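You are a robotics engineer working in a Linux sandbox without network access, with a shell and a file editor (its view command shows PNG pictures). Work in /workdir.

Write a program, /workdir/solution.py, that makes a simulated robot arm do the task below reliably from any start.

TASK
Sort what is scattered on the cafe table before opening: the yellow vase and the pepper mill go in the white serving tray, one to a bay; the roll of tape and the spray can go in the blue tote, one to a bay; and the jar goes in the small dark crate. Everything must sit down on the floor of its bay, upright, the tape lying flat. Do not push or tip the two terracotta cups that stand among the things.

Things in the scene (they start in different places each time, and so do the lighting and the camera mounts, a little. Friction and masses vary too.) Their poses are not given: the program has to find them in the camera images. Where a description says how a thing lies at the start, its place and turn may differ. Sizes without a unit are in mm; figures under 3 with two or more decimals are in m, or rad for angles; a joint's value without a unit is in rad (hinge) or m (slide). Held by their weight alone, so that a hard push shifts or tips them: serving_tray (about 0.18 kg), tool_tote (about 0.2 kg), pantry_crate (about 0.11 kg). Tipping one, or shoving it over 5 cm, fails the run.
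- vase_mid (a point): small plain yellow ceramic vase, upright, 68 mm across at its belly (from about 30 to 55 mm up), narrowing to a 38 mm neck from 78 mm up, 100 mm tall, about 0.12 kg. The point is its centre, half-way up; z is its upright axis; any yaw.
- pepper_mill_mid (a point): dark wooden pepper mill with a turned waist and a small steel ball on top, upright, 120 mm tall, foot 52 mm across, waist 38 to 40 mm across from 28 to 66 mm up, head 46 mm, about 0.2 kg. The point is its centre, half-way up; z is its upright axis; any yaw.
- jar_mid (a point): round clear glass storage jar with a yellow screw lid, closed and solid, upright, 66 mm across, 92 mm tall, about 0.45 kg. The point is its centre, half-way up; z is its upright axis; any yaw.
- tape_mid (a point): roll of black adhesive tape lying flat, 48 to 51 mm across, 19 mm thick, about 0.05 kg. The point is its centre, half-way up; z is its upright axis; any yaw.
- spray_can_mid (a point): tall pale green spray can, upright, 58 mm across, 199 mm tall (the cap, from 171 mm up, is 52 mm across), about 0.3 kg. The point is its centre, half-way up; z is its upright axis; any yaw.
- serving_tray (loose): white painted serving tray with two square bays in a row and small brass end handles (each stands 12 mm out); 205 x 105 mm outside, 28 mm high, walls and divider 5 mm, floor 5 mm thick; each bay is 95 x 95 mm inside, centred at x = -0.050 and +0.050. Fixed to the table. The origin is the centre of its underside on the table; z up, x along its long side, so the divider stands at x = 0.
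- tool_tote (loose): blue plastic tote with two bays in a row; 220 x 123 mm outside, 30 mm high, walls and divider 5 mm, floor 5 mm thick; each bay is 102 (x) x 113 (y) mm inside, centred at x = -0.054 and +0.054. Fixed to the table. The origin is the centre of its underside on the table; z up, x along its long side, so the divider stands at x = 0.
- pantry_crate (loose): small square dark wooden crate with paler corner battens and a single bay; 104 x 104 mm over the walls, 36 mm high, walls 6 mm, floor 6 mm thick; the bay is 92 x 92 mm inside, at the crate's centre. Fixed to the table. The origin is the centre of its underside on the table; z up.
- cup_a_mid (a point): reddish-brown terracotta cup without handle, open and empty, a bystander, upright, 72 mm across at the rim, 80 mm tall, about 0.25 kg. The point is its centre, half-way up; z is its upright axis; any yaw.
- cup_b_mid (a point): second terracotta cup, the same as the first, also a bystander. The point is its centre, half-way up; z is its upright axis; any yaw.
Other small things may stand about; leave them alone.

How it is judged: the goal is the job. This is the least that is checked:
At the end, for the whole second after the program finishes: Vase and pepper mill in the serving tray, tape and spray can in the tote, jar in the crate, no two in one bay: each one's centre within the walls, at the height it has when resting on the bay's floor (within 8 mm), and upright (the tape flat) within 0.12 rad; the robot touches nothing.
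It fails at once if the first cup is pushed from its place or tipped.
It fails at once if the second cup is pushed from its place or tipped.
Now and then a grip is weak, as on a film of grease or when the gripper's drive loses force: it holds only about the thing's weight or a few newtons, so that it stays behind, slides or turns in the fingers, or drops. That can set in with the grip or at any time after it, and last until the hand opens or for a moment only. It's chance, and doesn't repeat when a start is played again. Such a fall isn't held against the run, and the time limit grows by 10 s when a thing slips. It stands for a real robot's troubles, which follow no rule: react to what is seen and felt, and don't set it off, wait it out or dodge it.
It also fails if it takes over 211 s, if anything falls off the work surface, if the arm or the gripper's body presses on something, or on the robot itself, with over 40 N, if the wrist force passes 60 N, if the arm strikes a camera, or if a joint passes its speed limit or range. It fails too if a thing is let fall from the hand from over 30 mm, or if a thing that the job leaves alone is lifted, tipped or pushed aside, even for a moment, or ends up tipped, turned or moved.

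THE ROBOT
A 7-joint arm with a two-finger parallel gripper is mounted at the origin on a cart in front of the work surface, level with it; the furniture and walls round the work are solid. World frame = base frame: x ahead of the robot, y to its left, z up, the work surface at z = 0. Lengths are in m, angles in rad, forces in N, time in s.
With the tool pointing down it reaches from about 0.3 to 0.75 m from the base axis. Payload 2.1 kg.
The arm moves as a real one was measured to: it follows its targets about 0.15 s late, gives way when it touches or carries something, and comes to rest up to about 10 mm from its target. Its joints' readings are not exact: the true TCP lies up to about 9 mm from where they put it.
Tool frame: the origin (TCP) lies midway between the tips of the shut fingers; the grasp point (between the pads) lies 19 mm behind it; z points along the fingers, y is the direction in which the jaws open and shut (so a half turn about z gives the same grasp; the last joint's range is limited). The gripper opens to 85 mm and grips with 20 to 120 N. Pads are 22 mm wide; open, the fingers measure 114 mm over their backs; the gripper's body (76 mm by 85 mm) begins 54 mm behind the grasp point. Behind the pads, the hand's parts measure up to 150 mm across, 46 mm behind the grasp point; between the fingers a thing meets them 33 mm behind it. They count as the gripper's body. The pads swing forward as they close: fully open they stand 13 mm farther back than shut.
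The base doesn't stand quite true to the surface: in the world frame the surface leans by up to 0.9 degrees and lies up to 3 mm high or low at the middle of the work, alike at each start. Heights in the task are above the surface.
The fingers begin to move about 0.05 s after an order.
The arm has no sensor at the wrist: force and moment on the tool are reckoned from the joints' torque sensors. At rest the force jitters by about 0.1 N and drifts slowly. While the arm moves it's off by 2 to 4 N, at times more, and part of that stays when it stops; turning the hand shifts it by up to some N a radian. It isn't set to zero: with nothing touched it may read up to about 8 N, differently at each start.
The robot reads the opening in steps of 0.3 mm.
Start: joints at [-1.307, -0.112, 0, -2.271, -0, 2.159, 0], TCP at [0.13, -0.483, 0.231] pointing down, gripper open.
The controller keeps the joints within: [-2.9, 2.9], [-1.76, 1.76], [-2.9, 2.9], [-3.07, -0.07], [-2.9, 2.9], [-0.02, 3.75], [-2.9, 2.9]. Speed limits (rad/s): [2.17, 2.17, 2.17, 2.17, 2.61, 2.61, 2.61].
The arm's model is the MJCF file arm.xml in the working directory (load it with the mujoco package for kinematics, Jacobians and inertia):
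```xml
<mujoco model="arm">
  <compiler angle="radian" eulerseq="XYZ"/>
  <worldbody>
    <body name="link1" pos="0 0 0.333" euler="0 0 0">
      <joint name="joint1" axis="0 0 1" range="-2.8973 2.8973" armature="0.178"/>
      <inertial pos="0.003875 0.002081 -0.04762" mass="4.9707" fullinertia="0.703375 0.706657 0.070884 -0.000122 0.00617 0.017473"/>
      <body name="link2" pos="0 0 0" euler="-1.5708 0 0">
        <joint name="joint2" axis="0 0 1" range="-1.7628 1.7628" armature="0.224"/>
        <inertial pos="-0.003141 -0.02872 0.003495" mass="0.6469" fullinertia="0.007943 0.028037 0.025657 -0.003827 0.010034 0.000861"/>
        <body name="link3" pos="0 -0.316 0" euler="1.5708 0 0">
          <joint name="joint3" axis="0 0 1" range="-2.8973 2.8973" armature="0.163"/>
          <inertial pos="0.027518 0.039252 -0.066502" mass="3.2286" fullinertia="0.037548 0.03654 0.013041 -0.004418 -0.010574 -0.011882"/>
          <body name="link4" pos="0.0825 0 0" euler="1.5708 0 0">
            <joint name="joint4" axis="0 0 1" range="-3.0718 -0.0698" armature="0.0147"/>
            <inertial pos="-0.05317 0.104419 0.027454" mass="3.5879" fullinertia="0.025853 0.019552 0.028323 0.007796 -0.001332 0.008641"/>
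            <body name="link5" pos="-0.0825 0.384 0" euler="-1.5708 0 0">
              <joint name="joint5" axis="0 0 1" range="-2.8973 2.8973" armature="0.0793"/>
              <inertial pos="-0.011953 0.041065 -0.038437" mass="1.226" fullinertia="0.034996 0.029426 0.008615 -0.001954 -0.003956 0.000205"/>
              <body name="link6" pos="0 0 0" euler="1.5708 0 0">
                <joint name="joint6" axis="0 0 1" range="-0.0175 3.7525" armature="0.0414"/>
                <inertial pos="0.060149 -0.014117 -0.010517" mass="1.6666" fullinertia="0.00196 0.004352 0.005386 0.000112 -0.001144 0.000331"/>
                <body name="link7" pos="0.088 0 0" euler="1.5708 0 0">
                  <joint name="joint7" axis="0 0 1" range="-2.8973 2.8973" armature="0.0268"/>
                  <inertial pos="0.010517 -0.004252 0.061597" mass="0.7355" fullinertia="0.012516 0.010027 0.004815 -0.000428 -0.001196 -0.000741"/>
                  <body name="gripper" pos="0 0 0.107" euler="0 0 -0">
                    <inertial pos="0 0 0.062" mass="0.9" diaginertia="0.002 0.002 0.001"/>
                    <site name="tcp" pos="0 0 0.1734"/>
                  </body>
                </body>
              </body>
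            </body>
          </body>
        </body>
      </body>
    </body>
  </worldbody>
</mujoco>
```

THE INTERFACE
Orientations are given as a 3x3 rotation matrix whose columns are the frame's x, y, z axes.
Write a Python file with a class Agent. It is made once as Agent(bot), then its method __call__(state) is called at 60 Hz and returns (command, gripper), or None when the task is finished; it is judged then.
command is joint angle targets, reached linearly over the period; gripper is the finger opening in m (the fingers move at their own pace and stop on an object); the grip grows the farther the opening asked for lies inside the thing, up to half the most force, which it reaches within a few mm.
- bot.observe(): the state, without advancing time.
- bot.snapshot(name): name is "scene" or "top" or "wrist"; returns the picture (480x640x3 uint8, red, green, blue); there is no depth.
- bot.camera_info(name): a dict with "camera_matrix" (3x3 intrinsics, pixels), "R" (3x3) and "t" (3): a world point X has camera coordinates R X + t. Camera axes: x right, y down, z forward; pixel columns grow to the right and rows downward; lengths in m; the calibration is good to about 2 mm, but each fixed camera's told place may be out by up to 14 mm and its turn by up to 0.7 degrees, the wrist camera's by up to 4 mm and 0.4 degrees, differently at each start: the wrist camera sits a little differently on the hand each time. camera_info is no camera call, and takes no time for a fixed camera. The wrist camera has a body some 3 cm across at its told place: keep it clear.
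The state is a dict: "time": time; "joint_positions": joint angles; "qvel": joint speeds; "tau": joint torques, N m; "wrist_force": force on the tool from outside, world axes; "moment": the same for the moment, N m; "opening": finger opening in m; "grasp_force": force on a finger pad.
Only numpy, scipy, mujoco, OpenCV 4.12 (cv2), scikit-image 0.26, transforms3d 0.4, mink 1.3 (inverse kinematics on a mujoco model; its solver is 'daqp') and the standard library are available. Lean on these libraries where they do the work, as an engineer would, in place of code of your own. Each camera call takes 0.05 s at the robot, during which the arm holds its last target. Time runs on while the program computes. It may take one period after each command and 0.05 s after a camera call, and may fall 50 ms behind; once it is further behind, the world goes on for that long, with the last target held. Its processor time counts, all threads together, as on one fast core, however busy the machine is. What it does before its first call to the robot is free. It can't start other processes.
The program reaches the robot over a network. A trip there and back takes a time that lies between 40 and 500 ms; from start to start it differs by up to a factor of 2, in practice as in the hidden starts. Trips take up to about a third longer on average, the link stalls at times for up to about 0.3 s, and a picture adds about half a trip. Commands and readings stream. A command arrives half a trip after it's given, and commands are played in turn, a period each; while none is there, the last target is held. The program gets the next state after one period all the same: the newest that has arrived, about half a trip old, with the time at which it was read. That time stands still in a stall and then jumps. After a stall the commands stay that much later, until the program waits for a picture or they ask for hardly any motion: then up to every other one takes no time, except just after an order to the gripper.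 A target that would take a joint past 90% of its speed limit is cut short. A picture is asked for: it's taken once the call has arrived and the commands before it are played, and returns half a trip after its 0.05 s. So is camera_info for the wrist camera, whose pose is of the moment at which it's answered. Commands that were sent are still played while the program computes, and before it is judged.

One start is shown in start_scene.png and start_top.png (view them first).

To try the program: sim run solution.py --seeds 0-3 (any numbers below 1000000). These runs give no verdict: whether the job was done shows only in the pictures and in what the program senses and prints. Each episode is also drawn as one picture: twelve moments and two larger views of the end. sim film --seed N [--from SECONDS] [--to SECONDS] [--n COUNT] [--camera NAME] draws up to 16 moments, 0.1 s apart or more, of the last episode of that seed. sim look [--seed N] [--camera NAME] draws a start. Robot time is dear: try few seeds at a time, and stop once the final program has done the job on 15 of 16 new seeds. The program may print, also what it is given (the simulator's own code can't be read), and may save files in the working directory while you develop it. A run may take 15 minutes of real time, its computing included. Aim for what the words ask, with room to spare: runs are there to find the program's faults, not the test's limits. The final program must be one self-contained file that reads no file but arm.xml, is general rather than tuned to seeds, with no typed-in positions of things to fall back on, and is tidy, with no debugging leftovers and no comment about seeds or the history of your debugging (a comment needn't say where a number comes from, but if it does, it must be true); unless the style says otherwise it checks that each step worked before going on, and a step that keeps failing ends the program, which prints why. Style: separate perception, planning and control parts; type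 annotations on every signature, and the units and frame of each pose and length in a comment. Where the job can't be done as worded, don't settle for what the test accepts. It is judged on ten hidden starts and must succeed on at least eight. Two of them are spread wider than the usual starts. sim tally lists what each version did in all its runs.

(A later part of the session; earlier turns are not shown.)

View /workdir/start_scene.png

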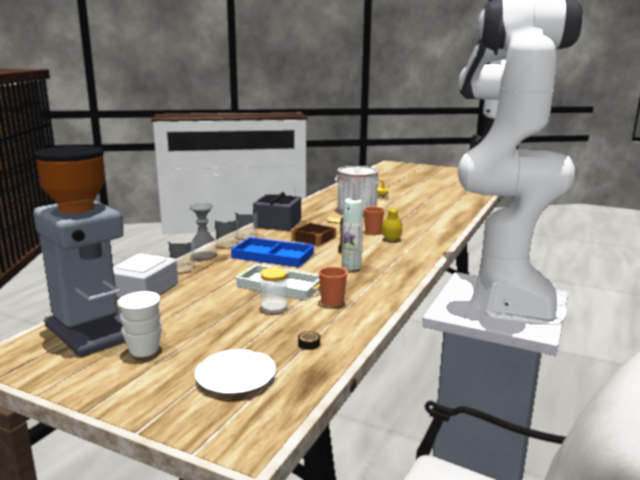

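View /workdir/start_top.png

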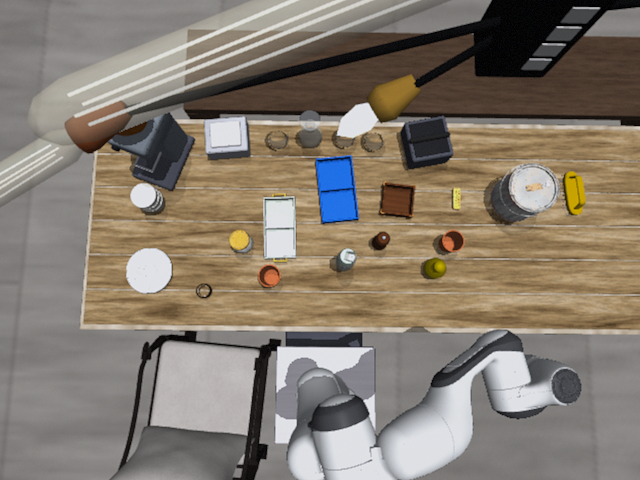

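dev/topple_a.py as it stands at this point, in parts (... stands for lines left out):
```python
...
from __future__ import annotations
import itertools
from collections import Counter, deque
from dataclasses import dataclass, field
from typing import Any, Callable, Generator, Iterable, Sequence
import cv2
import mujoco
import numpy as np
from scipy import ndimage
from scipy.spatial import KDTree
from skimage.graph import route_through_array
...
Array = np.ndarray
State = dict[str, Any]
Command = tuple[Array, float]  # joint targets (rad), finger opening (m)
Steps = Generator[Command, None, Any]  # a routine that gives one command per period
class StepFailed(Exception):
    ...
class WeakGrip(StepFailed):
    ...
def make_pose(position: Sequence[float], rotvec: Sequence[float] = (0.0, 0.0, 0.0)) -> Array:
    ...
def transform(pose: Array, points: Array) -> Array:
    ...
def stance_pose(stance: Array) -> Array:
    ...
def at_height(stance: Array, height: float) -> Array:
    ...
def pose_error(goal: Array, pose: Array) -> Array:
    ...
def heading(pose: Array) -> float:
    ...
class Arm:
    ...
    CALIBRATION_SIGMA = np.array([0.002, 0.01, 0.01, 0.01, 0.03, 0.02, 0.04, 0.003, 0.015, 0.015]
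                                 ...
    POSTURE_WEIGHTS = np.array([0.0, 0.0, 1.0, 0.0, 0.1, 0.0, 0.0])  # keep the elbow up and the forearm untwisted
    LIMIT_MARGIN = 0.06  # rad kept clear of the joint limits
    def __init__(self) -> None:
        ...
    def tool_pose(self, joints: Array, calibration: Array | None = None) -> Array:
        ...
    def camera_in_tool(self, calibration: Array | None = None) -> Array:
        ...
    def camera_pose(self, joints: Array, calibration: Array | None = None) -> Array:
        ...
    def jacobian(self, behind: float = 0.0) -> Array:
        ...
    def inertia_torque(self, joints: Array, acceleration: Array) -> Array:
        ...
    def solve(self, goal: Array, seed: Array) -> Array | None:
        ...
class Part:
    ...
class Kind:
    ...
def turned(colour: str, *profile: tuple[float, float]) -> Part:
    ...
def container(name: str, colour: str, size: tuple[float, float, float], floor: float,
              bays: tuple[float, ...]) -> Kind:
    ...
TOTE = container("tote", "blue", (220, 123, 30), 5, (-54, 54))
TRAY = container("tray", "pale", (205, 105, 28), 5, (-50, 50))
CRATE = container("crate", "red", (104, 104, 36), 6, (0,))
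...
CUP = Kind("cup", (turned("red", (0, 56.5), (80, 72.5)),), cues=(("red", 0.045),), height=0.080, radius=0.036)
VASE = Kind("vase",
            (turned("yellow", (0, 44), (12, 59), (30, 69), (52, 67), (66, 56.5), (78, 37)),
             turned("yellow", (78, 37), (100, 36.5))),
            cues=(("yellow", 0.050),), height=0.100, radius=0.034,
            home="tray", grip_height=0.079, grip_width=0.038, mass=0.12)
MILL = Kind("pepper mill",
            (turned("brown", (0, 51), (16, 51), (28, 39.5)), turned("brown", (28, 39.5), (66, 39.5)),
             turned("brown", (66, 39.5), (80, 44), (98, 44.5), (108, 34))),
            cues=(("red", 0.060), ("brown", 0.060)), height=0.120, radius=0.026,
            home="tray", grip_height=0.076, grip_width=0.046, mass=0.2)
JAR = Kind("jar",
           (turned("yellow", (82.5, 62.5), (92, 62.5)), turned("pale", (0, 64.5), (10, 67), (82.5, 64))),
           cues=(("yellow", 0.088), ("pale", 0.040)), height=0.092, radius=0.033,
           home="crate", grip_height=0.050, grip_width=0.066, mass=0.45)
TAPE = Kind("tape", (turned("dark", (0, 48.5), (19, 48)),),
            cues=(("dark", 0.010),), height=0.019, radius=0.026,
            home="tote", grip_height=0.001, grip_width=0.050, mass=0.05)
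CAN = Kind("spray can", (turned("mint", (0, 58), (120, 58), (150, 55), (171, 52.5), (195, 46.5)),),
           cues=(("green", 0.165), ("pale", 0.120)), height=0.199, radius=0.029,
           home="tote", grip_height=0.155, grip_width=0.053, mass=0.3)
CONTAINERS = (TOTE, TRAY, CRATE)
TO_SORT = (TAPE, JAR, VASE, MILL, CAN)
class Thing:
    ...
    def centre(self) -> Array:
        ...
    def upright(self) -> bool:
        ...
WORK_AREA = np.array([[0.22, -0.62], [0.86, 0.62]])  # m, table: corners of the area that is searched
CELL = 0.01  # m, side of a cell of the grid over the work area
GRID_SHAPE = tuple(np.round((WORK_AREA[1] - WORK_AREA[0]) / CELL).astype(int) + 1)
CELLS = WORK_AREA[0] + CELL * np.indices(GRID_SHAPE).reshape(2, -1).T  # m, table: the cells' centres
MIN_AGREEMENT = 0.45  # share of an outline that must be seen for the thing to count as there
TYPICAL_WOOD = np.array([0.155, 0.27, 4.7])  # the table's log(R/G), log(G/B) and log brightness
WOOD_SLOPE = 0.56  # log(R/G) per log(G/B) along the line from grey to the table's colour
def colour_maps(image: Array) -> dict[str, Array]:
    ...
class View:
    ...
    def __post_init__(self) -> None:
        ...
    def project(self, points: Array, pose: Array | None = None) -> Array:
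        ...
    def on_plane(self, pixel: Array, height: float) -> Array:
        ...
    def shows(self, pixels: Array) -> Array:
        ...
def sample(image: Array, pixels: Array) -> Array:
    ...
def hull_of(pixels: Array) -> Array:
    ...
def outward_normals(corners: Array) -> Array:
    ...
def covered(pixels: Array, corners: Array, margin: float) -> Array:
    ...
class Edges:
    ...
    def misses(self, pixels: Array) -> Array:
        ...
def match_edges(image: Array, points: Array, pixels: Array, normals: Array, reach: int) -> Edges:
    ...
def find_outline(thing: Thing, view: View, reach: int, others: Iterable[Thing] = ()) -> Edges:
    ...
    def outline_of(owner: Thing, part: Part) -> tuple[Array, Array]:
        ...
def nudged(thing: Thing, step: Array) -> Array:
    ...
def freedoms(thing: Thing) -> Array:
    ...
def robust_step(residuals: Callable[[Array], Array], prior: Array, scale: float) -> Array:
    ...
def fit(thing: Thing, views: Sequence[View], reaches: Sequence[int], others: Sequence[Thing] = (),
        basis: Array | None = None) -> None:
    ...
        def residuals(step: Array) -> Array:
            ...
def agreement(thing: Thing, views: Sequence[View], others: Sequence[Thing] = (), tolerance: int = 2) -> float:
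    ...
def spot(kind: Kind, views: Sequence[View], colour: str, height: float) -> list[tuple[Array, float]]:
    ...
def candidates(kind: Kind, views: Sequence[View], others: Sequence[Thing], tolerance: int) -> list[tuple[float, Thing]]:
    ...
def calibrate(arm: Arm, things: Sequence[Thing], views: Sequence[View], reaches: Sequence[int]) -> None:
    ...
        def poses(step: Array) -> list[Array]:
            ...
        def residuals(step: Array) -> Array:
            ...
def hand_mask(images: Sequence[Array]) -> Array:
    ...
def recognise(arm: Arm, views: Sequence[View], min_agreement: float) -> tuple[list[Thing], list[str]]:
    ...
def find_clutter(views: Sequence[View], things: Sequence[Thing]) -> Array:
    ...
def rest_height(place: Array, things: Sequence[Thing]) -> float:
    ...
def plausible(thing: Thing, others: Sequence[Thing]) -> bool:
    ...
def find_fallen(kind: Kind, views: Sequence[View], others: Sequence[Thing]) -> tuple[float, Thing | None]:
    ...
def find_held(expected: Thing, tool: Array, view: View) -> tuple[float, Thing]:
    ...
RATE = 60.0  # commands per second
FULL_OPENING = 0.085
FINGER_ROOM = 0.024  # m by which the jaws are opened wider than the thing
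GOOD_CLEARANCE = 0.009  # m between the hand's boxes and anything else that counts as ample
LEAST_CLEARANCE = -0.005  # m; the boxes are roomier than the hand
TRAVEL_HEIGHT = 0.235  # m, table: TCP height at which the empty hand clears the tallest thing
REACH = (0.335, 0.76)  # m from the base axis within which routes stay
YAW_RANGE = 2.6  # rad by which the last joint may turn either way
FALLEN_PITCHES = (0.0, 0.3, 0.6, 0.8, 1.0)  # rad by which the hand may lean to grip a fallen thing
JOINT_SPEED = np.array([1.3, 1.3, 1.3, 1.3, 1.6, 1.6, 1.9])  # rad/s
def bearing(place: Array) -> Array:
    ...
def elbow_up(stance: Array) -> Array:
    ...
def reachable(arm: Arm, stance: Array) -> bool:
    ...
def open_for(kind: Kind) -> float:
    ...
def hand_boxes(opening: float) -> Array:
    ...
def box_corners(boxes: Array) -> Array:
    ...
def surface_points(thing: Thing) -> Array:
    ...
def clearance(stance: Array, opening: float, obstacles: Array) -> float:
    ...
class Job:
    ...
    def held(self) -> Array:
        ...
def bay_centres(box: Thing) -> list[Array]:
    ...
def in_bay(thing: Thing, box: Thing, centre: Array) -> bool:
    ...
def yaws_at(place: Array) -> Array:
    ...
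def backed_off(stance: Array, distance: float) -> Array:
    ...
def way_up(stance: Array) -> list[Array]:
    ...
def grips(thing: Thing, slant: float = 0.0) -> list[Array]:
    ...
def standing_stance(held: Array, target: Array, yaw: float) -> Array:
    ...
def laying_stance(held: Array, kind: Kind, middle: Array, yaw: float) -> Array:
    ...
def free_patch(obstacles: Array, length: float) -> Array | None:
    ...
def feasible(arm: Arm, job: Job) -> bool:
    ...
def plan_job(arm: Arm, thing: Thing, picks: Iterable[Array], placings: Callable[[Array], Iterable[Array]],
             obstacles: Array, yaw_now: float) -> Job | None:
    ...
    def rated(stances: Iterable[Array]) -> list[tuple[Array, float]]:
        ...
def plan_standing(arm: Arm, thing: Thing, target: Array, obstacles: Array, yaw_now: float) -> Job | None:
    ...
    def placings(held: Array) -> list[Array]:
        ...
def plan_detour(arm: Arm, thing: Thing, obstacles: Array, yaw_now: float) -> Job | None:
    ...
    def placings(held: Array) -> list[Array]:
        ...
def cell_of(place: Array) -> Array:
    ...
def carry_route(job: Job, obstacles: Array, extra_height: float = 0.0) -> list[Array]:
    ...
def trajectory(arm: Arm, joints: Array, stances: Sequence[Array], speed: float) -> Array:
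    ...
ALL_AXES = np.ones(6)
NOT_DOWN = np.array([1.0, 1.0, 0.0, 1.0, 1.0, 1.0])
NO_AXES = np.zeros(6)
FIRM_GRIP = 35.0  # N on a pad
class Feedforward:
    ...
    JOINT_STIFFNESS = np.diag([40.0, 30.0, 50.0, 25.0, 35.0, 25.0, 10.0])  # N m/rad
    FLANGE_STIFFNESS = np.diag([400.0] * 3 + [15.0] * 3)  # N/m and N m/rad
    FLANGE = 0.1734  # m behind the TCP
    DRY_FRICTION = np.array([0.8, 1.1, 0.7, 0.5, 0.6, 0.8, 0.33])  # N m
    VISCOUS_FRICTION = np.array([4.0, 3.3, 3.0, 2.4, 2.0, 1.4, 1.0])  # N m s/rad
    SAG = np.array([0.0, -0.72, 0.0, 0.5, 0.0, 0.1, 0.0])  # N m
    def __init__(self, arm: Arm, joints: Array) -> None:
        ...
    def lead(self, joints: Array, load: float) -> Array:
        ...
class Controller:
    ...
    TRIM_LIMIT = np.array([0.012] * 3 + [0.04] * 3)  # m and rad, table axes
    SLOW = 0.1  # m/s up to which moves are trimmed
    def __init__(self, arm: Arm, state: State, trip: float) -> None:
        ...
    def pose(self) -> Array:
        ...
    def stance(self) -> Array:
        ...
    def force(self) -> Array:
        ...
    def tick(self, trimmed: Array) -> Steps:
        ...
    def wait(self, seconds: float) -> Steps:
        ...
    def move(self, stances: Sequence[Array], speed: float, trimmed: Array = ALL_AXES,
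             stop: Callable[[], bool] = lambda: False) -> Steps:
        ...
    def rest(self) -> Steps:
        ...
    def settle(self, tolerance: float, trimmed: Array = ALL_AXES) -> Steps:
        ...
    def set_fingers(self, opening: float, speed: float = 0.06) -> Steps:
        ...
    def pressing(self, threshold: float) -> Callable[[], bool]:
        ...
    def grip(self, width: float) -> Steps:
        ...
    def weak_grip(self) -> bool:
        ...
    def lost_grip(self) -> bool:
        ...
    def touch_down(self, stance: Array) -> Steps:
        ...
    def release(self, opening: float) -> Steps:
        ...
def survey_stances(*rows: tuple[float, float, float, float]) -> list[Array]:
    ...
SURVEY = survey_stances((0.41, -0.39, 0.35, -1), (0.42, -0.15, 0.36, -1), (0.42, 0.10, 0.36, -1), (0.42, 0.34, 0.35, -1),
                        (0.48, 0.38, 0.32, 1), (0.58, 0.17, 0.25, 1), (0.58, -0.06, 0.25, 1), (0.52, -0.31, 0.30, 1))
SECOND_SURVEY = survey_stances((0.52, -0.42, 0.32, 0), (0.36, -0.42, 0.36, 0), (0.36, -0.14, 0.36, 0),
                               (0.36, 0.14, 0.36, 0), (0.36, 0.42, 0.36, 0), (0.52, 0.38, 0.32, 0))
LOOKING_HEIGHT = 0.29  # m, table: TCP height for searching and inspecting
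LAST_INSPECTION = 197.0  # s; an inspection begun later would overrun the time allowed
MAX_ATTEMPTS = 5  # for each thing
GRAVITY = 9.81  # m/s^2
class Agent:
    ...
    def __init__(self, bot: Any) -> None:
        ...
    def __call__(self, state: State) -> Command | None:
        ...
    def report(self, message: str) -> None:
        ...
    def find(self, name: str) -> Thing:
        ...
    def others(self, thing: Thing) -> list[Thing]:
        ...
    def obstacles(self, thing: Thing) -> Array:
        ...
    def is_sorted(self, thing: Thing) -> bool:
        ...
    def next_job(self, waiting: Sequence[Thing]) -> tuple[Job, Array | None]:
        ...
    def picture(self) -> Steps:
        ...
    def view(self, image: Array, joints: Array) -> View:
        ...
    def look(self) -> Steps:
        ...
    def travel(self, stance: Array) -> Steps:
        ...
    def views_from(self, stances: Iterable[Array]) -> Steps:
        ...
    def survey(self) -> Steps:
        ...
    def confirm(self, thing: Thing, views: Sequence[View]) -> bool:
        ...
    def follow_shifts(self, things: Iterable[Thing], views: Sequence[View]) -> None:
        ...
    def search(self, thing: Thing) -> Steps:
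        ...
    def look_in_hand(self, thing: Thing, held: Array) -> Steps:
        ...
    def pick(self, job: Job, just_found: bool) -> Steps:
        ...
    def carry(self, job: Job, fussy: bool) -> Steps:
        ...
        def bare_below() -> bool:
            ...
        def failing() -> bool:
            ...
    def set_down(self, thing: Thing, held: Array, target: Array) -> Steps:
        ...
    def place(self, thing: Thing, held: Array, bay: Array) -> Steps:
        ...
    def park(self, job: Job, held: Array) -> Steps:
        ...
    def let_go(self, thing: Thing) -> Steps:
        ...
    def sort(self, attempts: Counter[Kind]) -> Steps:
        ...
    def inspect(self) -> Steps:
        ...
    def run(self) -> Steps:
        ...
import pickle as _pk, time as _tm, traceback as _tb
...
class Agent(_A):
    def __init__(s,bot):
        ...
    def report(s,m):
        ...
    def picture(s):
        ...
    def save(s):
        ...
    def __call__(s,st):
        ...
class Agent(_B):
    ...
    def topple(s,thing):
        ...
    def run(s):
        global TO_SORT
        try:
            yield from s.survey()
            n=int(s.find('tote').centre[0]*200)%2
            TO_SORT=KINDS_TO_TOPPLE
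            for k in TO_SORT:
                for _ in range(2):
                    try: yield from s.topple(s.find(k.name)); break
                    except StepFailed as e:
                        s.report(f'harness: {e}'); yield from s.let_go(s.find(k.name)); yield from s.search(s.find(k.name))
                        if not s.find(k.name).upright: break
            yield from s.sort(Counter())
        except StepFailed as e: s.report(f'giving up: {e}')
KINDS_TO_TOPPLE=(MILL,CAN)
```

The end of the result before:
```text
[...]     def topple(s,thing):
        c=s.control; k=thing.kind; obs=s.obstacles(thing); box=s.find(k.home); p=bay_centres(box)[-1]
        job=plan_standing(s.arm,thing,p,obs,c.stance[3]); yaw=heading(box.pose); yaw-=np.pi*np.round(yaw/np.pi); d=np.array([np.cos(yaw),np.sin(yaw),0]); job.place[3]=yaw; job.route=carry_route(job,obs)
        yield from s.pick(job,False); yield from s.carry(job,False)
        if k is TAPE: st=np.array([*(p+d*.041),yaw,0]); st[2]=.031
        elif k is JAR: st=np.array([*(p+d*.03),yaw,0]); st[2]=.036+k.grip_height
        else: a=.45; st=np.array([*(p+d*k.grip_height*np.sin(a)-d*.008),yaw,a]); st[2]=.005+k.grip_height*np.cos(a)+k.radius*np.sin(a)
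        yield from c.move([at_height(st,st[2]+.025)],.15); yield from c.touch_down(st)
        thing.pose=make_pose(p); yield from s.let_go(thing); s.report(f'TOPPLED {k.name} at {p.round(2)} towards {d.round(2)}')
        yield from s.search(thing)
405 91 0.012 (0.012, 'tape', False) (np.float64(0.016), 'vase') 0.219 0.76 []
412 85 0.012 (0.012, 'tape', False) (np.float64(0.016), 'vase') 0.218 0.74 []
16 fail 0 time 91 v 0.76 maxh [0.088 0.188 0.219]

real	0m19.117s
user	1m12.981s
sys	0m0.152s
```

```bash
cd /workdir; sim run dev/topple_b.py --seeds 20-21 2>&1 | grep -v "DBG confirm\|DBG at pick\|DBG touch" | cut -c1-220; sim run dev/lean_a.py --seeds 17 2>&1 | grep -v "DBG confirm\|DBG at pick\|DBG touch" | cut -c1-220
```

```text
seed 20: ran (118.82 s, 4.92 s of it while the program computed)
  peaks (forces smoothed over 0.04 s; joint_speed as a share of its limit): {'wrist_N': 11.4, 'joint_speed': 0.73}
  printed:
    delay 0.35
      29.1 s  DBG held 0.71 1.9 0.003
      38.4 s  TOPPLED jar at [0.37 0.3  0.  ] towards [ 0.66 -0.75 -0.  ]
      44.4 s  DBG search 0.82 [0.418 0.253 0.033] [ 0.8  -0.6  -0.01]
      53.0 s  DBG held 0.71 2.1 0.031
      62.0 s  TOPPLED vase at [0.34 0.4  0.  ] towards [1.   0.07 0.  ]
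      67.7 s  DBG search 0.89 [0.429 0.401 0.03 ] [ 0.95  0.01 -0.3 ]
      67.7 s  DBG job jar [ 0.428  0.245  0.023 -0.647  0.8  ] [ 0.632 -0.011  0.065 -0.273 -0.78 ] 0.020 0.120
      77.7 s  DBG held 0.82 2.0 0.022
      83.3 s  DBG held 0.82 2.3 0.020
      83.3 s  the crate has shifted 2 mm
      91.3 s  the jar stands in the crate
      91.3 s  DBG job vase [0.457 0.402 0.008 0.011 0.8  ] [ 0.7    0.285  0.088  0.003 -1.079] 0.020 0.185
     102.0 s  DBG held 0.67 3.5 0.047
     107.8 s  DBG held 0.65 3.3 0.065
     116.8 s  the vase stands in the tray
    dev/data/run_1799226850147.pkl [-0.0, 3.3, -2.7, -2.6, 19.0, -13.1, -30.2, -1.3, -10.7, -1.0, -0.7, -1.0, 1.1, 3.0, 2.8, 0.6]
seed 21: ran (115.03 s, 5.17 s of it while the program computed)
  peaks (forces smoothed over 0.04 s; joint_speed as a share of its limit): {'wrist_N': 7.09, 'joint_speed': 0.73}
  printed:
    delay 0.35
      27.1 s  DBG held 0.73 1.6 0.003
      37.8 s  TOPPLED jar at [ 0.33 -0.16  0.  ] towards [-0.11  0.99  0.  ]
      43.4 s  DBG search 0.81 [ 0.346 -0.092  0.033] [0.14 0.99 0.01]
      51.9 s  DBG held 0.74 5.2 0.056
      60.9 s  TOPPLED vase at [0.37 0.31 0.  ] towards [ 0.03 -1.   -0.  ]
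      65.9 s  DBG search 0.81 [0.353 0.223 0.027] [ 0.   -0.97 -0.23]
      65.9 s  DBG job jar [ 0.348 -0.073  0.02   1.428  0.3  ] [ 0.628  0.019  0.071  1.569 -1.259] 0.022 0.185
      75.5 s  DBG held 0.55 0.4 0.027
      80.5 s  DBG held 0.26 23.1 0.295
      89.0 s  the jar stands in the crate
      89.0 s  DBG job vase [ 0.353  0.194  0.009  1.573 -0.8  ] [ 0.558 -0.284  0.087  0.586  1.   ] 0.018 0.154
      98.8 s  DBG held 0.46 12.8 0.156
     105.9 s  DBG held 0.46 12.4 0.153
     113.2 s  the vase stands in the tray
    dev/data/run_1799226836360.pkl [-0.0, 4.9, -3.1, -3.7, 17.8, -11.0, -28.9, -0.6, -9.5, -1.5, -0.2, -0.2, 0.6, -1.3, -2.5, -1.0]
seed 20 drawn, picture: /workdir/pics/film_31_20.png
seed 21 drawn, picture: /workdir/pics/film_31_21.png
2 run
seed 17: ran (88.56 s, 3.52 s of it while the program computed)
  peaks (forces smoothed over 0.04 s; joint_speed as a share of its limit): {'wrist_N': 8.81, 'joint_speed': 0.73}
  printed:
    delay 0.35
      26.3 s  DBG held 0.89 0.4 0.011
      36.6 s  TOPPLED pepper mill at [0.56 0.21 0.  ] towards [ 1.   -0.04  0.  ]
      41.5 s  DBG search 0.97 [0.557 0.212 0.065] [0. 0. 1.]
      49.5 s  DBG held 0.76 1.7 0.006
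      60.6 s  TOPPLED spray can at [ 0.5 -0.3  0. ] towards [1.   0.03 0.  ]
      65.8 s  DBG search 0.94 [ 0.617 -0.299  0.056] [1.   0.04 0.02]
      65.8 s  DBG job spray can [ 0.692 -0.296  0.043  0.043  0.   ] [ 0.62  -0.3    0.179  0.059 -1.552] 0.024 0.255
      73.9 s  DBG held 0.73 4.7 0.011
      77.9 s  DBG held 0.54 4.6 0.022
      86.6 s  the spray can stands in the tote
    dev/data/run_1799226947287.pkl [0.0, 3.4, -2.6, -5.5, 18.4, -9.5, -34.3, -0.9, -10.4, 0.3, 0.4, 0.7, 1.2, -0.8, -1.6, -0.9]
seed 17 drawn, picture: /workdir/pics/film_32_17.png
1 run
```

View /workdir/pics/film_32_17.png

View /workdir/pics/film_31_21.png

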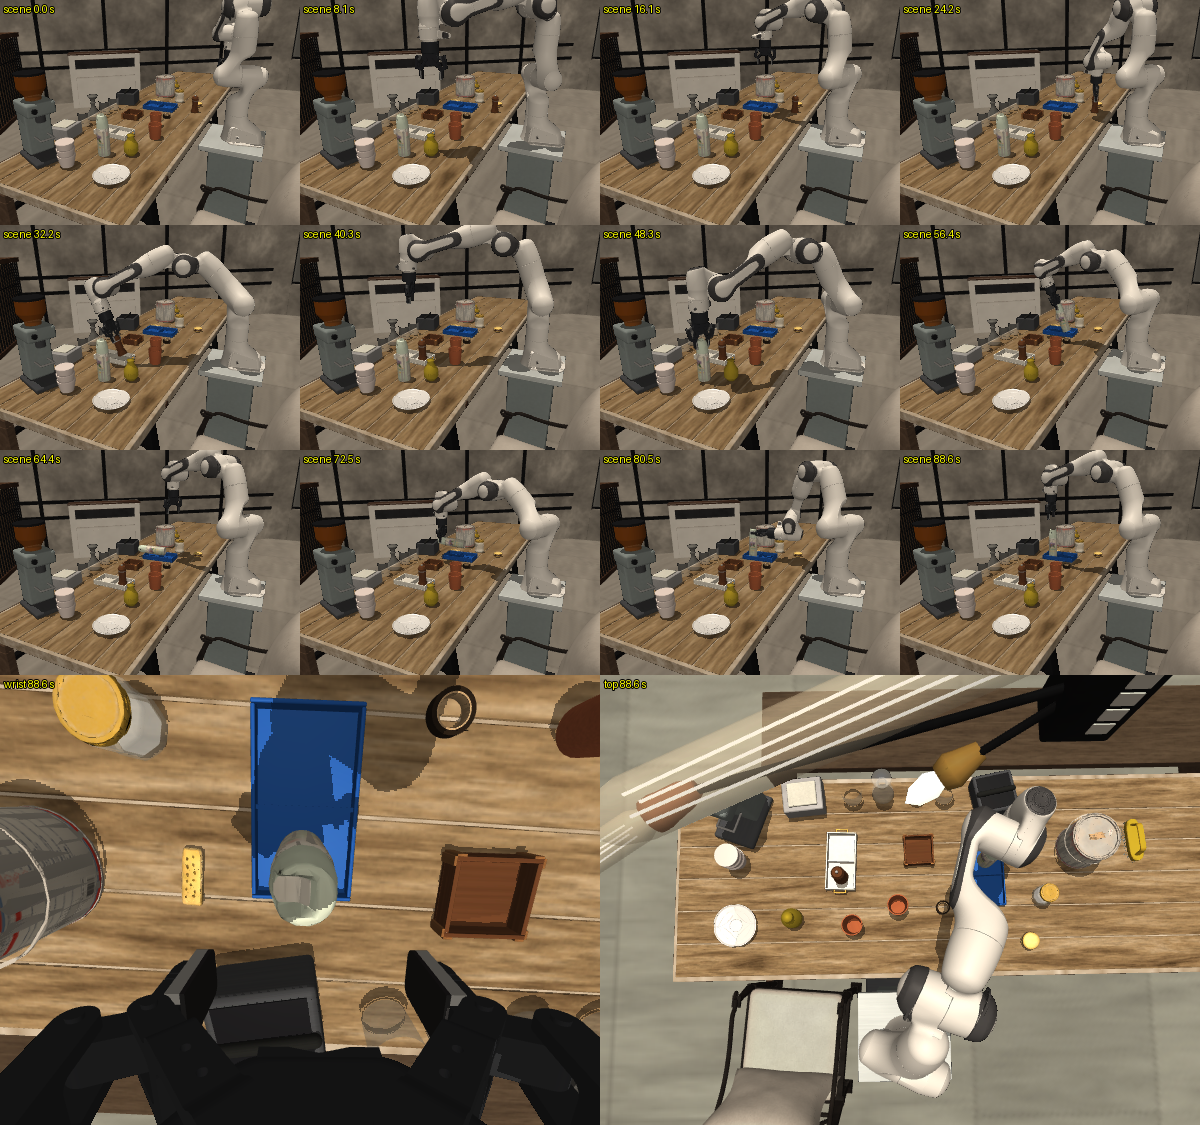

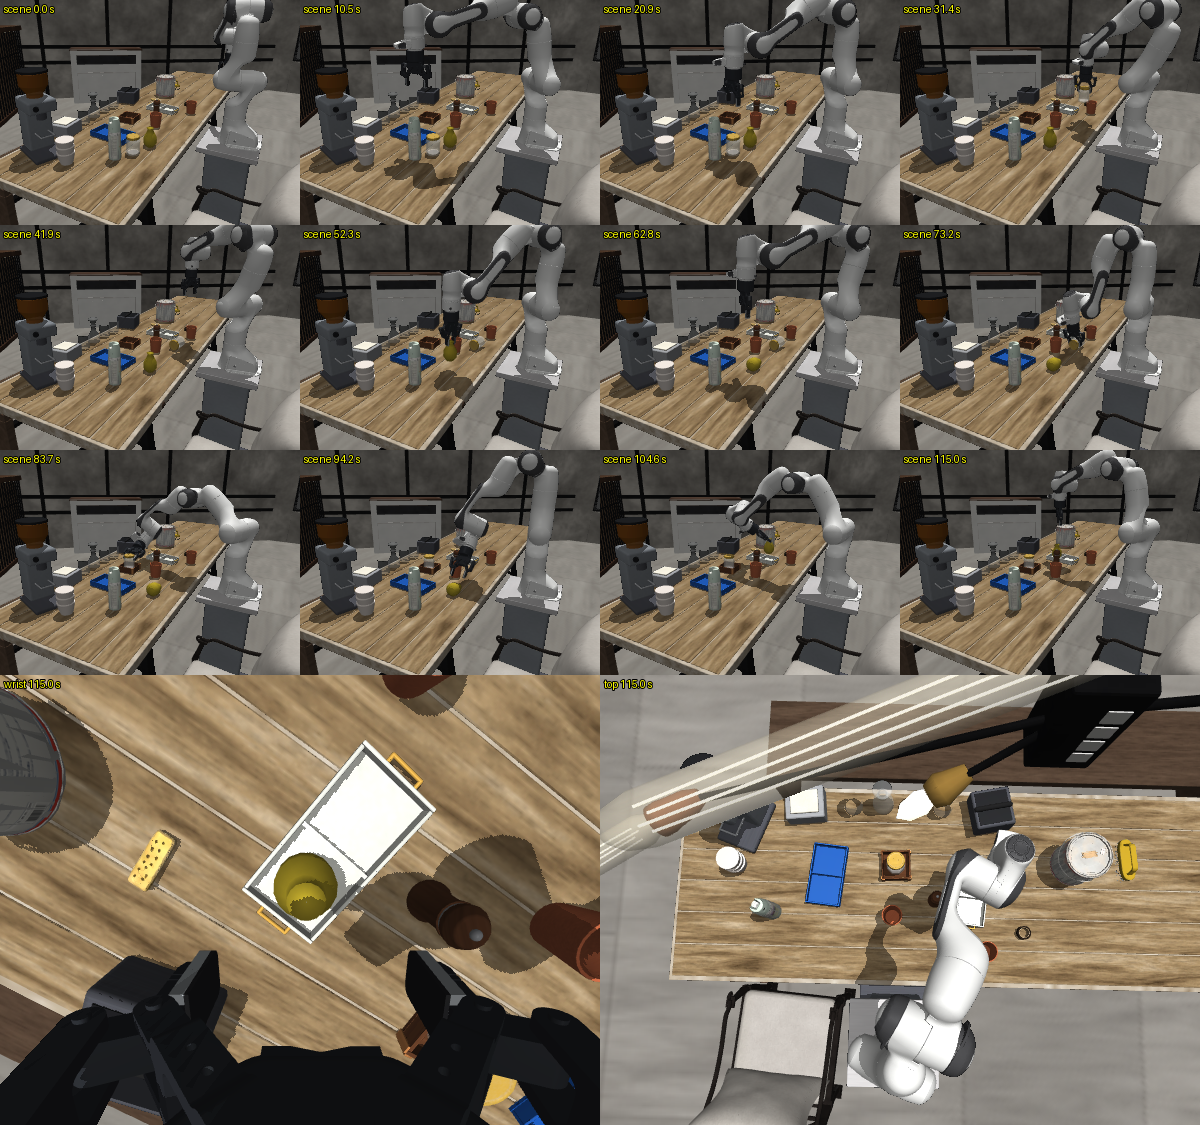

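```bash
cd /workdir; cat > dev/detour_tail.py <<'EOF'

_D=Agent
class Agent(_D):
    """Dev only: forces the laying detour once for each fallen thing."""
    done=set()
    def next_job(s,waiting):
        for t in waiting:
            if not t.upright and t.kind not in s.done:
                s.done.add(t.kind); global plan_standing
                keep=plan_standing; plan_standing=lambda *a: None
                job=plan_detour(s.arm,t,s.obstacles(t),s.control.stance[3]); plan_standing=keep
                s.report(f'forced detour {bool(job)}')
                if job: return job,None
        return super().next_job(waiting)
EOF
(cat dev/logged.py dev/topple_tail.py dev/detour_tail.py; echo "KINDS_TO_TOPPLE=(MILL,CAN)") > dev/detour.py
sim run dev/detour.py --seeds 22 2>&1 | grep -v "DBG confirm\|DBG at pick" | cut -c1-220
```

```text
seed 22: ran (184.87 s, 7.2 s of it while the program computed)
  peaks (forces smoothed over 0.04 s; joint_speed as a share of its limit): {'wrist_N': 12.82, 'joint_speed': 0.9}
  printed:
    delay 0.35
      29.2 s  DBG held 0.85 1.4 0.007
      37.4 s  TOPPLED pepper mill at [0.44 0.27 0.  ] towards [-0.64  0.77  0.  ]
      43.4 s  DBG search 0.94 [0.391 0.35  0.025] [-0.6   0.8  -0.03]
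      52.2 s  DBG held 0.86 2.0 0.000
      60.8 s  TOPPLED spray can at [0.35 0.21 0.  ] towards [ 0.1 -1.   0. ]
      66.9 s  DBG search 0.91 [0.374 0.093 0.028] [ 0.   -1.   -0.01]
      66.9 s  forced detour True
      66.9 s  DBG job pepper mill [0.37  0.378 0.01  2.213 0.   ] [ 0.346  0.376  0.012  2.328 -0.031] 0.033 0.073
      75.6 s  DBG held 0.85 4.7 0.029
      88.7 s  DBG search 0.93 [0.37  0.351 0.023] [-0.68  0.73  0.01]
      88.7 s  the pepper mill has been moved to a handier place
      88.7 s  forced detour True
      88.7 s  DBG job spray can [0.374 0.019 0.014 1.573 0.   ] [0.404 0.059 0.015 1.9   0.007] 0.040 0.132
      97.3 s  DBG held 0.73 26.9 0.139
      97.3 s  the spray can sits 27 mm and 0.14 rad off in the hand
     111.4 s  DBG search 0.89 [0.38  0.13  0.027] [ 0.33 -0.94  0.01]
     111.4 s  the spray can has been moved to a handier place
     111.4 s  DBG job pepper mill [ 0.353  0.369  0.014 -0.818 -0.8  ] [ 0.637 -0.223  0.09  -1.389  0.757] 0.026 0.146
     121.9 s  DBG held 0.80 14.0 0.134
     121.9 s  the pepper mill sits 14 mm and 0.13 rad off in the hand
     129.7 s  DBG held 0.87 0.4 0.004
     134.1 s  DBG touch 2.8 [ 0.1 -0.2 -2.8  2.9  0.6 -0.3]
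     138.1 s  the pepper mill stands in the tray
     138.1 s  DBG job spray can [ 0.402  0.067  0.017 -1.232  0.6  ] [ 0.7    0.283  0.171  0.385 -0.96 ] 0.022 0.227
     147.5 s  trouble with the spray can: it slipped out of the hand
     157.0 s  DBG search 0.89 [0.382 0.135 0.028] [ 0.38 -0.93  0.01]
     157.0 s  DBG job spray can [ 0.407  0.073  0.017 -1.186  0.6  ] [ 0.7    0.283  0.171  0.385 -0.958] 0.019 0.227
     167.6 s  DBG held 0.75 10.1 0.041
     167.6 s  the spray can sits 10 mm and 0.04 rad off in the hand
     173.3 s  DBG held 0.53 6.3 0.029
     177.0 s  DBG touch 7.6 [-2.8 -1.2 -7.6 -3.2 15.5  0.1]
     182.6 s  the spray can stands in the tote
    dev/data/run_1799227183005.pkl [0.0, 4.0, -0.6, -4.2, 19.9, -11.1, -29.4, 0.1, -9.5, -2.4, -0.6, -2.4, -0.7, -2.4, -0.3, -0.3]
seed 22 drawn, picture: /workdir/pics/film_33_22.png
1 run
```

```bash
cd /workdir/dev; python - <<'EOF'
import pickle, numpy as np
d=pickle.load(open('data/run_1799227183005.pkl','rb'))
L=d['log']; t=np.array([l[0]['time'] for l in L]); v=np.array([l[0]['qvel'] for l in L]); lim=np.array([2.17]*4+[2.61]*3)
r=np.abs(v)/lim
i=r.max(1).argmax(); print(t[i], r[i].round(2))
for k in np.flatnonzero(r.max(1)>0.76)[::3]: print(round(t[k],2), r[k].round(2))
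c=np.array([l[1][0] for l in L]); cv=np.abs(np.diff(c,axis=0))*60/lim; print('cmd',cv.max(0).round(2))
for k in np.flatnonzero((t>143)&(t<147.6))[::8]: print(round(t[k],2), round(L[k][0]['opening']*1e3,1), round(L[k][0]['grasp_force'],1), L[k][0]['wrist_force'].round(1), round(L[k][1][1]*1e3,1))
EOF
```

View /workdir/pics/film_33_22.png

```text
180.125 [0.12 0.04 0.   0.   0.73 0.01 0.9 ]
179.68 [0.5  0.06 0.45 0.3  0.68 0.29 0.77]
179.72 [0.34 0.06 0.15 0.16 0.79 0.04 0.79]
179.78 [0.13 0.07 0.12 0.12 0.77 0.01 0.83]
179.82 [0.07 0.09 0.33 0.27 0.68 0.02 0.8 ]
179.89 [0.07 0.04 0.33 0.35 0.74 0.09 0.77]
179.94 [0.04 0.02 0.21 0.23 0.8  0.1  0.81]
179.98 [0.   0.02 0.1  0.13 0.8  0.06 0.85]
180.03 [0.03 0.02 0.01 0.04 0.78 0.03 0.88]
180.09 [0.11 0.04 0.   0.   0.75 0.01 0.9 ]
180.13 [0.12 0.04 0.   0.   0.72 0.01 0.9 ]
180.18 [0.11 0.04 0.   0.   0.71 0.02 0.89]
180.24 [0.06 0.02 0.   0.01 0.71 0.03 0.87]
cmd [0.72 0.72 0.72 0.72 0.74 0.74 0.87]
143.04 76.9 0.0 [-1.2 -1.2 -4.1] 77.0
143.18 76.9 0.0 [-0.6 -1.  -3.8] 77.0
143.31 76.9 0.0 [-0.5 -1.3 -3.7] 77.0
143.44 76.9 0.0 [-0.8 -1.5 -2.2] 77.0
143.57 76.9 0.0 [-0.4 -1.3 -4.7] 77.0
143.71 76.9 0.0 [-1.2 -1.6 -3.8] 77.0
143.82 76.9 0.0 [-0.9 -1.1 -3.7] 77.0
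143.98 76.9 0.0 [-0.3 -2.3 -4. ] 77.0
144.1 76.9 0.0 [-1.3 -2.3 -3.5] 77.0
144.23 76.9 0.0 [-0.9 -2.5 -3.5] 77.0
144.38 76.9 0.0 [-0.5 -1.8 -4.7] 77.0
144.51 76.9 0.0 [-1.5 -1.5 -3.5] 77.0
144.64 76.9 0.0 [-0.3 -1.3 -4.1] 77.0
144.76 76.9 0.0 [-1.3 -2.  -4.3] 77.0
144.89 76.9 0.0 [-1.8 -1.3 -3.8] 77.0
145.04 76.9 0.0 [-2.1 -2.3 -3.4] 77.0
145.18 76.9 0.0 [-1.4 -2.1 -4.3] 71.9
145.31 76.9 0.0 [-0.8 -2.  -3.4] 63.9
145.42 76.1 0.0 [-0.1 -1.5 -3.1] 55.9
145.57 66.7 0.0 [-0.8 -2.1 -3.5] 48.0
145.68 60.3 0.0 [-0.7 -2.1 -3.5] 40.0
145.81 52.9 0.0 [-0.4 -1.9 -3.5] 33.0
145.98 47.8 61.1 [-1.7 -2.4 -1.5] 33.0
146.11 47.8 56.7 [-0.6 -0.8 -5.1] 33.0
146.23 49.4 13.2 [-1.1 -2.3 -3.5] 33.0
146.37 49.4 12.9 [-1.1 -2.5 -3.6] 33.0
146.51 49.4 12.9 [-1.4 -2.4 -3.8] 33.0
146.6 49.4 12.8 [-1.5 -2.  -4.5] 33.0
146.73 49.4 10.9 [-0.6 -2.2 -7. ] 33.0
146.88 44.1 1.9 [-0.7 -2.3 -2.7] 33.0
147.03 33.1 0.0 [-1.2 -2.8 -2.3] 33.0
147.18 33.1 0.0 [-1.6 -2.5 -3.4] 33.0
147.3 33.1 0.0 [-1.  -1.6 -2.6] 33.0
147.43 33.1 0.0 [-0.5 -2.2 -3.1] 33.0
```

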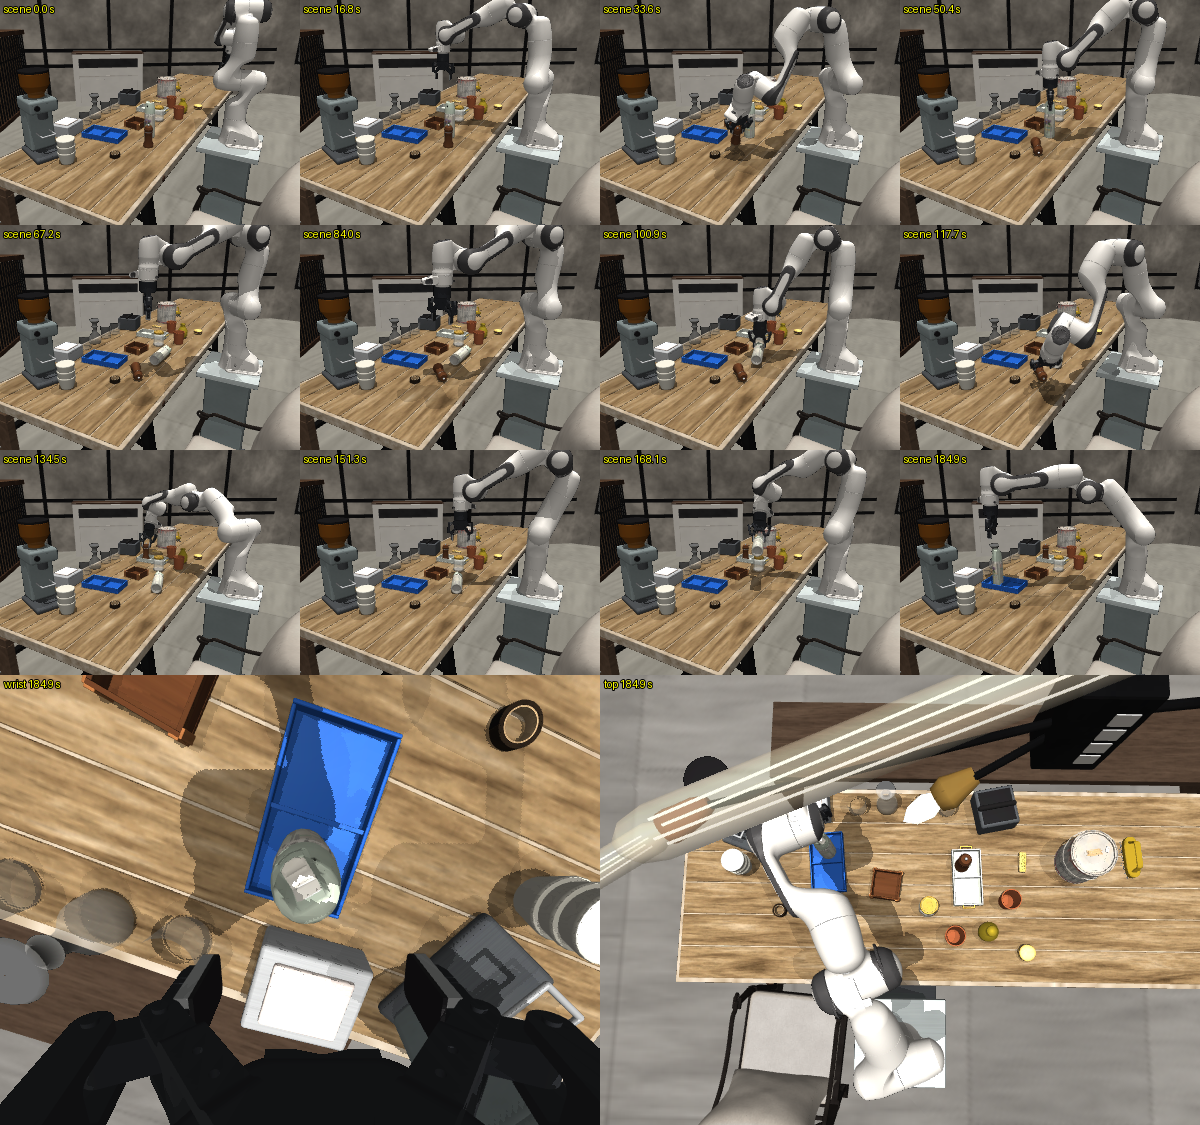

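```bash
cd /workdir/dev; python - <<'EOF'
import pickle, numpy as np
np.set_printoptions(linewidth=200,suppress=True)
d=pickle.load(open('data/run_1799227183005.pkl','rb'))
L=d['log']; t=np.array([l[0]['time'] for l in L])
for k in np.flatnonzero((t>178.4)&(t<182))[::5]: print(round(t[k],2), 'goal',L[k][2].round(2),'cmd',L[k][1][0].round(2),'q',np.array(L[k][0]['joint_positions']).round(2))
EOF
```

```text
178.41 goal [ 0.01  0.5   0.32 -1.76 -2.59  3.13  2.44] cmd [-0.    0.5   0.32 -1.76 -2.57  3.16  2.4 ] q [ 0.    0.51  0.33 -1.76 -2.6   3.14  2.43]
178.47 goal [ 0.01  0.5   0.32 -1.76 -2.59  3.13  2.44] cmd [ 0.01  0.49  0.31 -1.76 -2.57  3.15  2.41] q [ 0.    0.51  0.33 -1.76 -2.6   3.14  2.43]
178.58 goal [ 0.01  0.5   0.31 -1.76 -2.59  3.13  2.43] cmd [ 0.02  0.47  0.3  -1.77 -2.55  3.16  2.39] q [ 0.    0.51  0.33 -1.76 -2.6   3.14  2.43]
178.64 goal [ 0.02  0.49  0.31 -1.76 -2.55  3.14  2.39] cmd [ 0.03  0.44  0.28 -1.78 -2.49  3.18  2.33] q [ 0.    0.51  0.33 -1.76 -2.6   3.14  2.43]
178.74 goal [ 0.02  0.47  0.29 -1.77 -2.48  3.16  2.32] cmd [ 0.03  0.42  0.26 -1.8  -2.38  3.2   2.22] q [ 0.    0.51  0.33 -1.76 -2.6   3.14  2.43]
178.82 goal [ 0.03  0.44  0.26 -1.77 -2.36  3.19  2.22] cmd [ 0.06  0.4   0.21 -1.81 -2.25  3.22  2.09] q [ 0.    0.51  0.33 -1.76 -2.6   3.14  2.43]
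178.89 goal [ 0.05  0.41  0.23 -1.79 -2.23  3.21  2.1 ] cmd [ 0.11  0.39  0.16 -1.82 -2.12  3.24  1.98] q [ 0.    0.5   0.33 -1.76 -2.6   3.14  2.43]
178.99 goal [ 0.07  0.39  0.19 -1.8  -2.1   3.23  1.98] cmd [ 0.15  0.39  0.12 -1.83 -2.    3.26  1.87] q [ 0.    0.5   0.32 -1.76 -2.58  3.14  2.41]
179.08 goal [ 0.09  0.38  0.17 -1.82 -1.97  3.24  1.85] cmd [ 0.2   0.37  0.06 -1.84 -1.87  3.28  1.76] q [ 0.01  0.48  0.31 -1.76 -2.52  3.16  2.36]
179.13 goal [ 0.11  0.37  0.16 -1.84 -1.83  3.25  1.73] cmd [ 0.25  0.36  0.   -1.87 -1.73  3.3   1.64] q [ 0.01  0.47  0.3  -1.76 -2.46  3.18  2.3 ]
179.22 goal [ 0.13  0.37  0.15 -1.86 -1.7   3.25  1.6 ] cmd [ 0.34  0.34 -0.09 -1.91 -1.57  3.32  1.47] q [ 0.03  0.44  0.27 -1.77 -2.35  3.2   2.19]
179.32 goal [ 0.14  0.36  0.14 -1.89 -1.57  3.25  1.48] cmd [ 0.47  0.31 -0.17 -2.   -1.41  3.38  1.28] q [ 0.06  0.41  0.22 -1.79 -2.19  3.23  2.05]
179.39 goal [ 0.16  0.36  0.14 -1.91 -1.43  3.25  1.35] cmd [ 0.37  0.31 -0.04 -1.98 -1.25  3.28  1.09] q [ 0.09  0.41  0.18 -1.8  -2.09  3.24  1.96]
179.49 goal [ 0.18  0.35  0.13 -1.93 -1.3   3.25  1.23] cmd [ 0.38  0.3   0.06 -2.09 -1.09  3.29  0.9 ] q [ 0.15  0.4   0.12 -1.81 -1.94  3.26  1.83]
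179.56 goal [ 0.19  0.35  0.12 -1.95 -1.17  3.26  1.1 ] cmd [ 0.37  0.3   0.07 -2.08 -0.93  3.28  0.71] q [ 0.2   0.39  0.08 -1.83 -1.83  3.27  1.73]
179.66 goal [ 0.21  0.34  0.11 -1.97 -1.03  3.26  0.98] cmd [ 0.36  0.3   0.08 -2.08 -0.77  3.27  0.52] q [ 0.29  0.38 -0.01 -1.86 -1.65  3.3   1.55]
179.74 goal [ 0.23  0.34  0.1  -1.99 -0.9   3.26  0.85] cmd [ 0.36  0.3   0.08 -2.07 -0.61  3.26  0.33] q [ 0.36  0.37 -0.07 -1.9  -1.49  3.32  1.38]
179.82 goal [ 0.24  0.33  0.1  -2.01 -0.77  3.26  0.73] cmd [ 0.35  0.3   0.09 -2.07 -0.45  3.25  0.14] q [ 0.38  0.36 -0.05 -1.93 -1.35  3.32  1.22]
179.91 goal [ 0.26  0.33  0.09 -2.03 -0.63  3.26  0.6 ] cmd [ 0.35  0.3   0.09 -2.08 -0.29  3.25  0.01] q [ 0.4   0.34  0.02 -2.   -1.18  3.31  1.04]
179.98 goal [ 0.27  0.32  0.08 -2.05 -0.5   3.27  0.48] cmd [ 0.34  0.29  0.09 -2.09 -0.13  3.25 -0.  ] q [ 0.4   0.34  0.06 -2.03 -1.02  3.29  0.88]
180.07 goal [ 0.29  0.31  0.07 -2.07 -0.37  3.27  0.35] cmd [ 0.34  0.28  0.08 -2.11  0.02  3.24 -0.01] q [ 0.4   0.34  0.06 -2.04 -0.85  3.28  0.69]
180.14 goal [ 0.31  0.31  0.06 -2.09 -0.24  3.27  0.23] cmd [ 0.35  0.28  0.05 -2.12  0.03  3.24 -0.02] q [ 0.38  0.33  0.06 -2.04 -0.71  3.28  0.51]
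180.24 goal [ 0.32  0.3   0.05 -2.1  -0.12  3.25  0.11] cmd [ 0.4   0.27  0.01 -2.11  0.08  3.2  -0.06] q [ 0.36  0.32  0.06 -2.04 -0.52  3.27  0.28]
180.32 goal [ 0.35  0.3   0.04 -2.1  -0.03  3.21  0.03] cmd [ 0.41  0.27 -0.01 -2.08  0.08  3.13 -0.06] q [ 0.35  0.32  0.06 -2.05 -0.36  3.27  0.13]
180.39 goal [ 0.36  0.29  0.02 -2.07  0.02  3.13 -0.01] cmd [ 0.4   0.27 -0.01 -2.04  0.03  3.04 -0.  ] q [ 0.35  0.32  0.06 -2.06 -0.23  3.27  0.06]
180.48 goal [ 0.38  0.29  0.01 -2.03  0.03  3.03 -0.01] cmd [ 0.4   0.28 -0.01 -1.99  0.01  2.94  0.02] q [ 0.34  0.31  0.06 -2.08 -0.08  3.27  0.01]
180.56 goal [ 0.38  0.29  0.   -1.98  0.02  2.93 -0.01] cmd [ 0.4   0.31 -0.01 -1.93 -0.    2.84  0.03] q [ 0.34  0.31  0.05 -2.09 -0.02  3.26 -0.01]
180.65 goal [ 0.38  0.3   0.   -1.93  0.01  2.83  0.  ] cmd [ 0.39  0.33 -0.01 -1.86 -0.01  2.74  0.03] q [ 0.36  0.3   0.04 -2.09  0.02  3.24 -0.03]
180.74 goal [ 0.38  0.31  0.   -1.87  0.01  2.72  0.01] cmd [ 0.39  0.35 -0.01 -1.79 -0.01  2.64  0.03] q [ 0.37  0.29  0.02 -2.08  0.04  3.18 -0.04]
180.82 goal [ 0.38  0.33  0.   -1.81  0.    2.62  0.01] cmd [ 0.39  0.38 -0.01 -1.72 -0.02  2.53  0.03] q [ 0.38  0.29  0.01 -2.05  0.04  3.1  -0.03]
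180.91 goal [ 0.38  0.35 -0.   -1.73 -0.    2.51  0.01] cmd [ 0.38  0.41 -0.01 -1.64 -0.02  2.42  0.04] q [ 0.38  0.28  0.01 -2.01  0.03  3.   -0.02]
180.99 goal [ 0.38  0.39 -0.   -1.66 -0.    2.4   0.01] cmd [ 0.38  0.44 -0.01 -1.55 -0.02  2.31  0.04] q [ 0.38  0.29  0.   -1.97  0.03  2.9  -0.01]
181.07 goal [ 0.38  0.42 -0.   -1.57 -0.    2.3   0.02] cmd [ 0.38  0.49 -0.   -1.46 -0.02  2.2   0.04] q [ 0.38  0.3   0.   -1.92  0.02  2.81 -0.01]
181.14 goal [ 0.38  0.46 -0.   -1.48 -0.01  2.19  0.02] cmd [ 0.38  0.54 -0.   -1.35 -0.02  2.09  0.04] q [ 0.38  0.31  0.   -1.87  0.01  2.72 -0.  ]
181.23 goal [ 0.38  0.51 -0.   -1.38 -0.01  2.08  0.02] cmd [ 0.38  0.59 -0.   -1.24 -0.02  1.98  0.04] q [ 0.38  0.33  0.   -1.8   0.01  2.6   0.  ]
181.32 goal [ 0.38  0.57 -0.   -1.27 -0.01  1.98  0.02] cmd [ 0.38  0.65 -0.   -1.13 -0.02  1.88  0.04] q [ 0.38  0.36 -0.   -1.72  0.01  2.49  0.  ]
181.41 goal [ 0.38  0.62 -0.   -1.16 -0.01  1.88  0.02] cmd [ 0.38  0.7  -0.   -1.03 -0.02  1.79  0.04] q [ 0.38  0.39 -0.   -1.65  0.01  2.39  0.01]
181.49 goal [ 0.38  0.67 -0.   -1.07 -0.01  1.8   0.02] cmd [ 0.38  0.73 -0.   -0.96 -0.02  1.72  0.03] q [ 0.38  0.42 -0.   -1.56  0.    2.29  0.01]
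181.58 goal [ 0.38  0.7  -0.   -1.01 -0.01  1.75  0.02] cmd [ 0.38  0.73 -0.   -0.94 -0.02  1.69  0.03] q [ 0.38  0.46 -0.   -1.47  0.    2.18  0.01]
181.65 goal [ 0.38  0.72 -0.   -0.98 -0.01  1.72  0.02] cmd [ 0.38  0.73 -0.   -0.95 -0.02  1.69  0.03] q [ 0.38  0.51 -0.   -1.39  0.    2.09  0.01]
181.74 goal [ 0.38  0.72 -0.   -0.98 -0.01  1.72  0.02] cmd [ 0.38  0.73 -0.   -0.95 -0.02  1.69  0.03] q [ 0.38  0.56 -0.   -1.28 -0.    1.98  0.01]
181.8 goal [ 0.38  0.72 -0.   -0.98 -0.01  1.72  0.02] cmd [ 0.38  0.74 -0.   -0.94 -0.02  1.69  0.03] q [ 0.38  0.59 -0.   -1.21 -0.    1.92  0.01]
181.91 goal [ 0.38  0.72 -0.   -0.98 -0.01  1.72  0.02] cmd [ 0.38  0.74 -0.   -0.94 -0.02  1.69  0.03] q [ 0.38  0.65 -0.   -1.1  -0.    1.82  0.01]
181.97 goal [ 0.38  0.72 -0.   -0.98 -0.01  1.72  0.02] cmd [ 0.38  0.74 -0.   -0.94 -0.02  1.69  0.03] q [ 0.38  0.67 -0.   -1.07 -0.    1.78  0.02]
181.97 goal [ 0.38  0.72 -0.   -0.98 -0.01  1.72  0.02] cmd [ 0.38  0.74 -0.   -0.94 -0.02  1.69  0.03] q [ 0.38  0.67 -0.   -1.07 -0.    1.78  0.02]
181.97 goal [ 0.38  0.72 -0.   -0.98 -0.01  1.72  0.02] cmd [ 0.38  0.74 -0.   -0.94 -0.02  1.69  0.03] q [ 0.38  0.67 -0.   -1.07 -0.    1.78  0.02]
```

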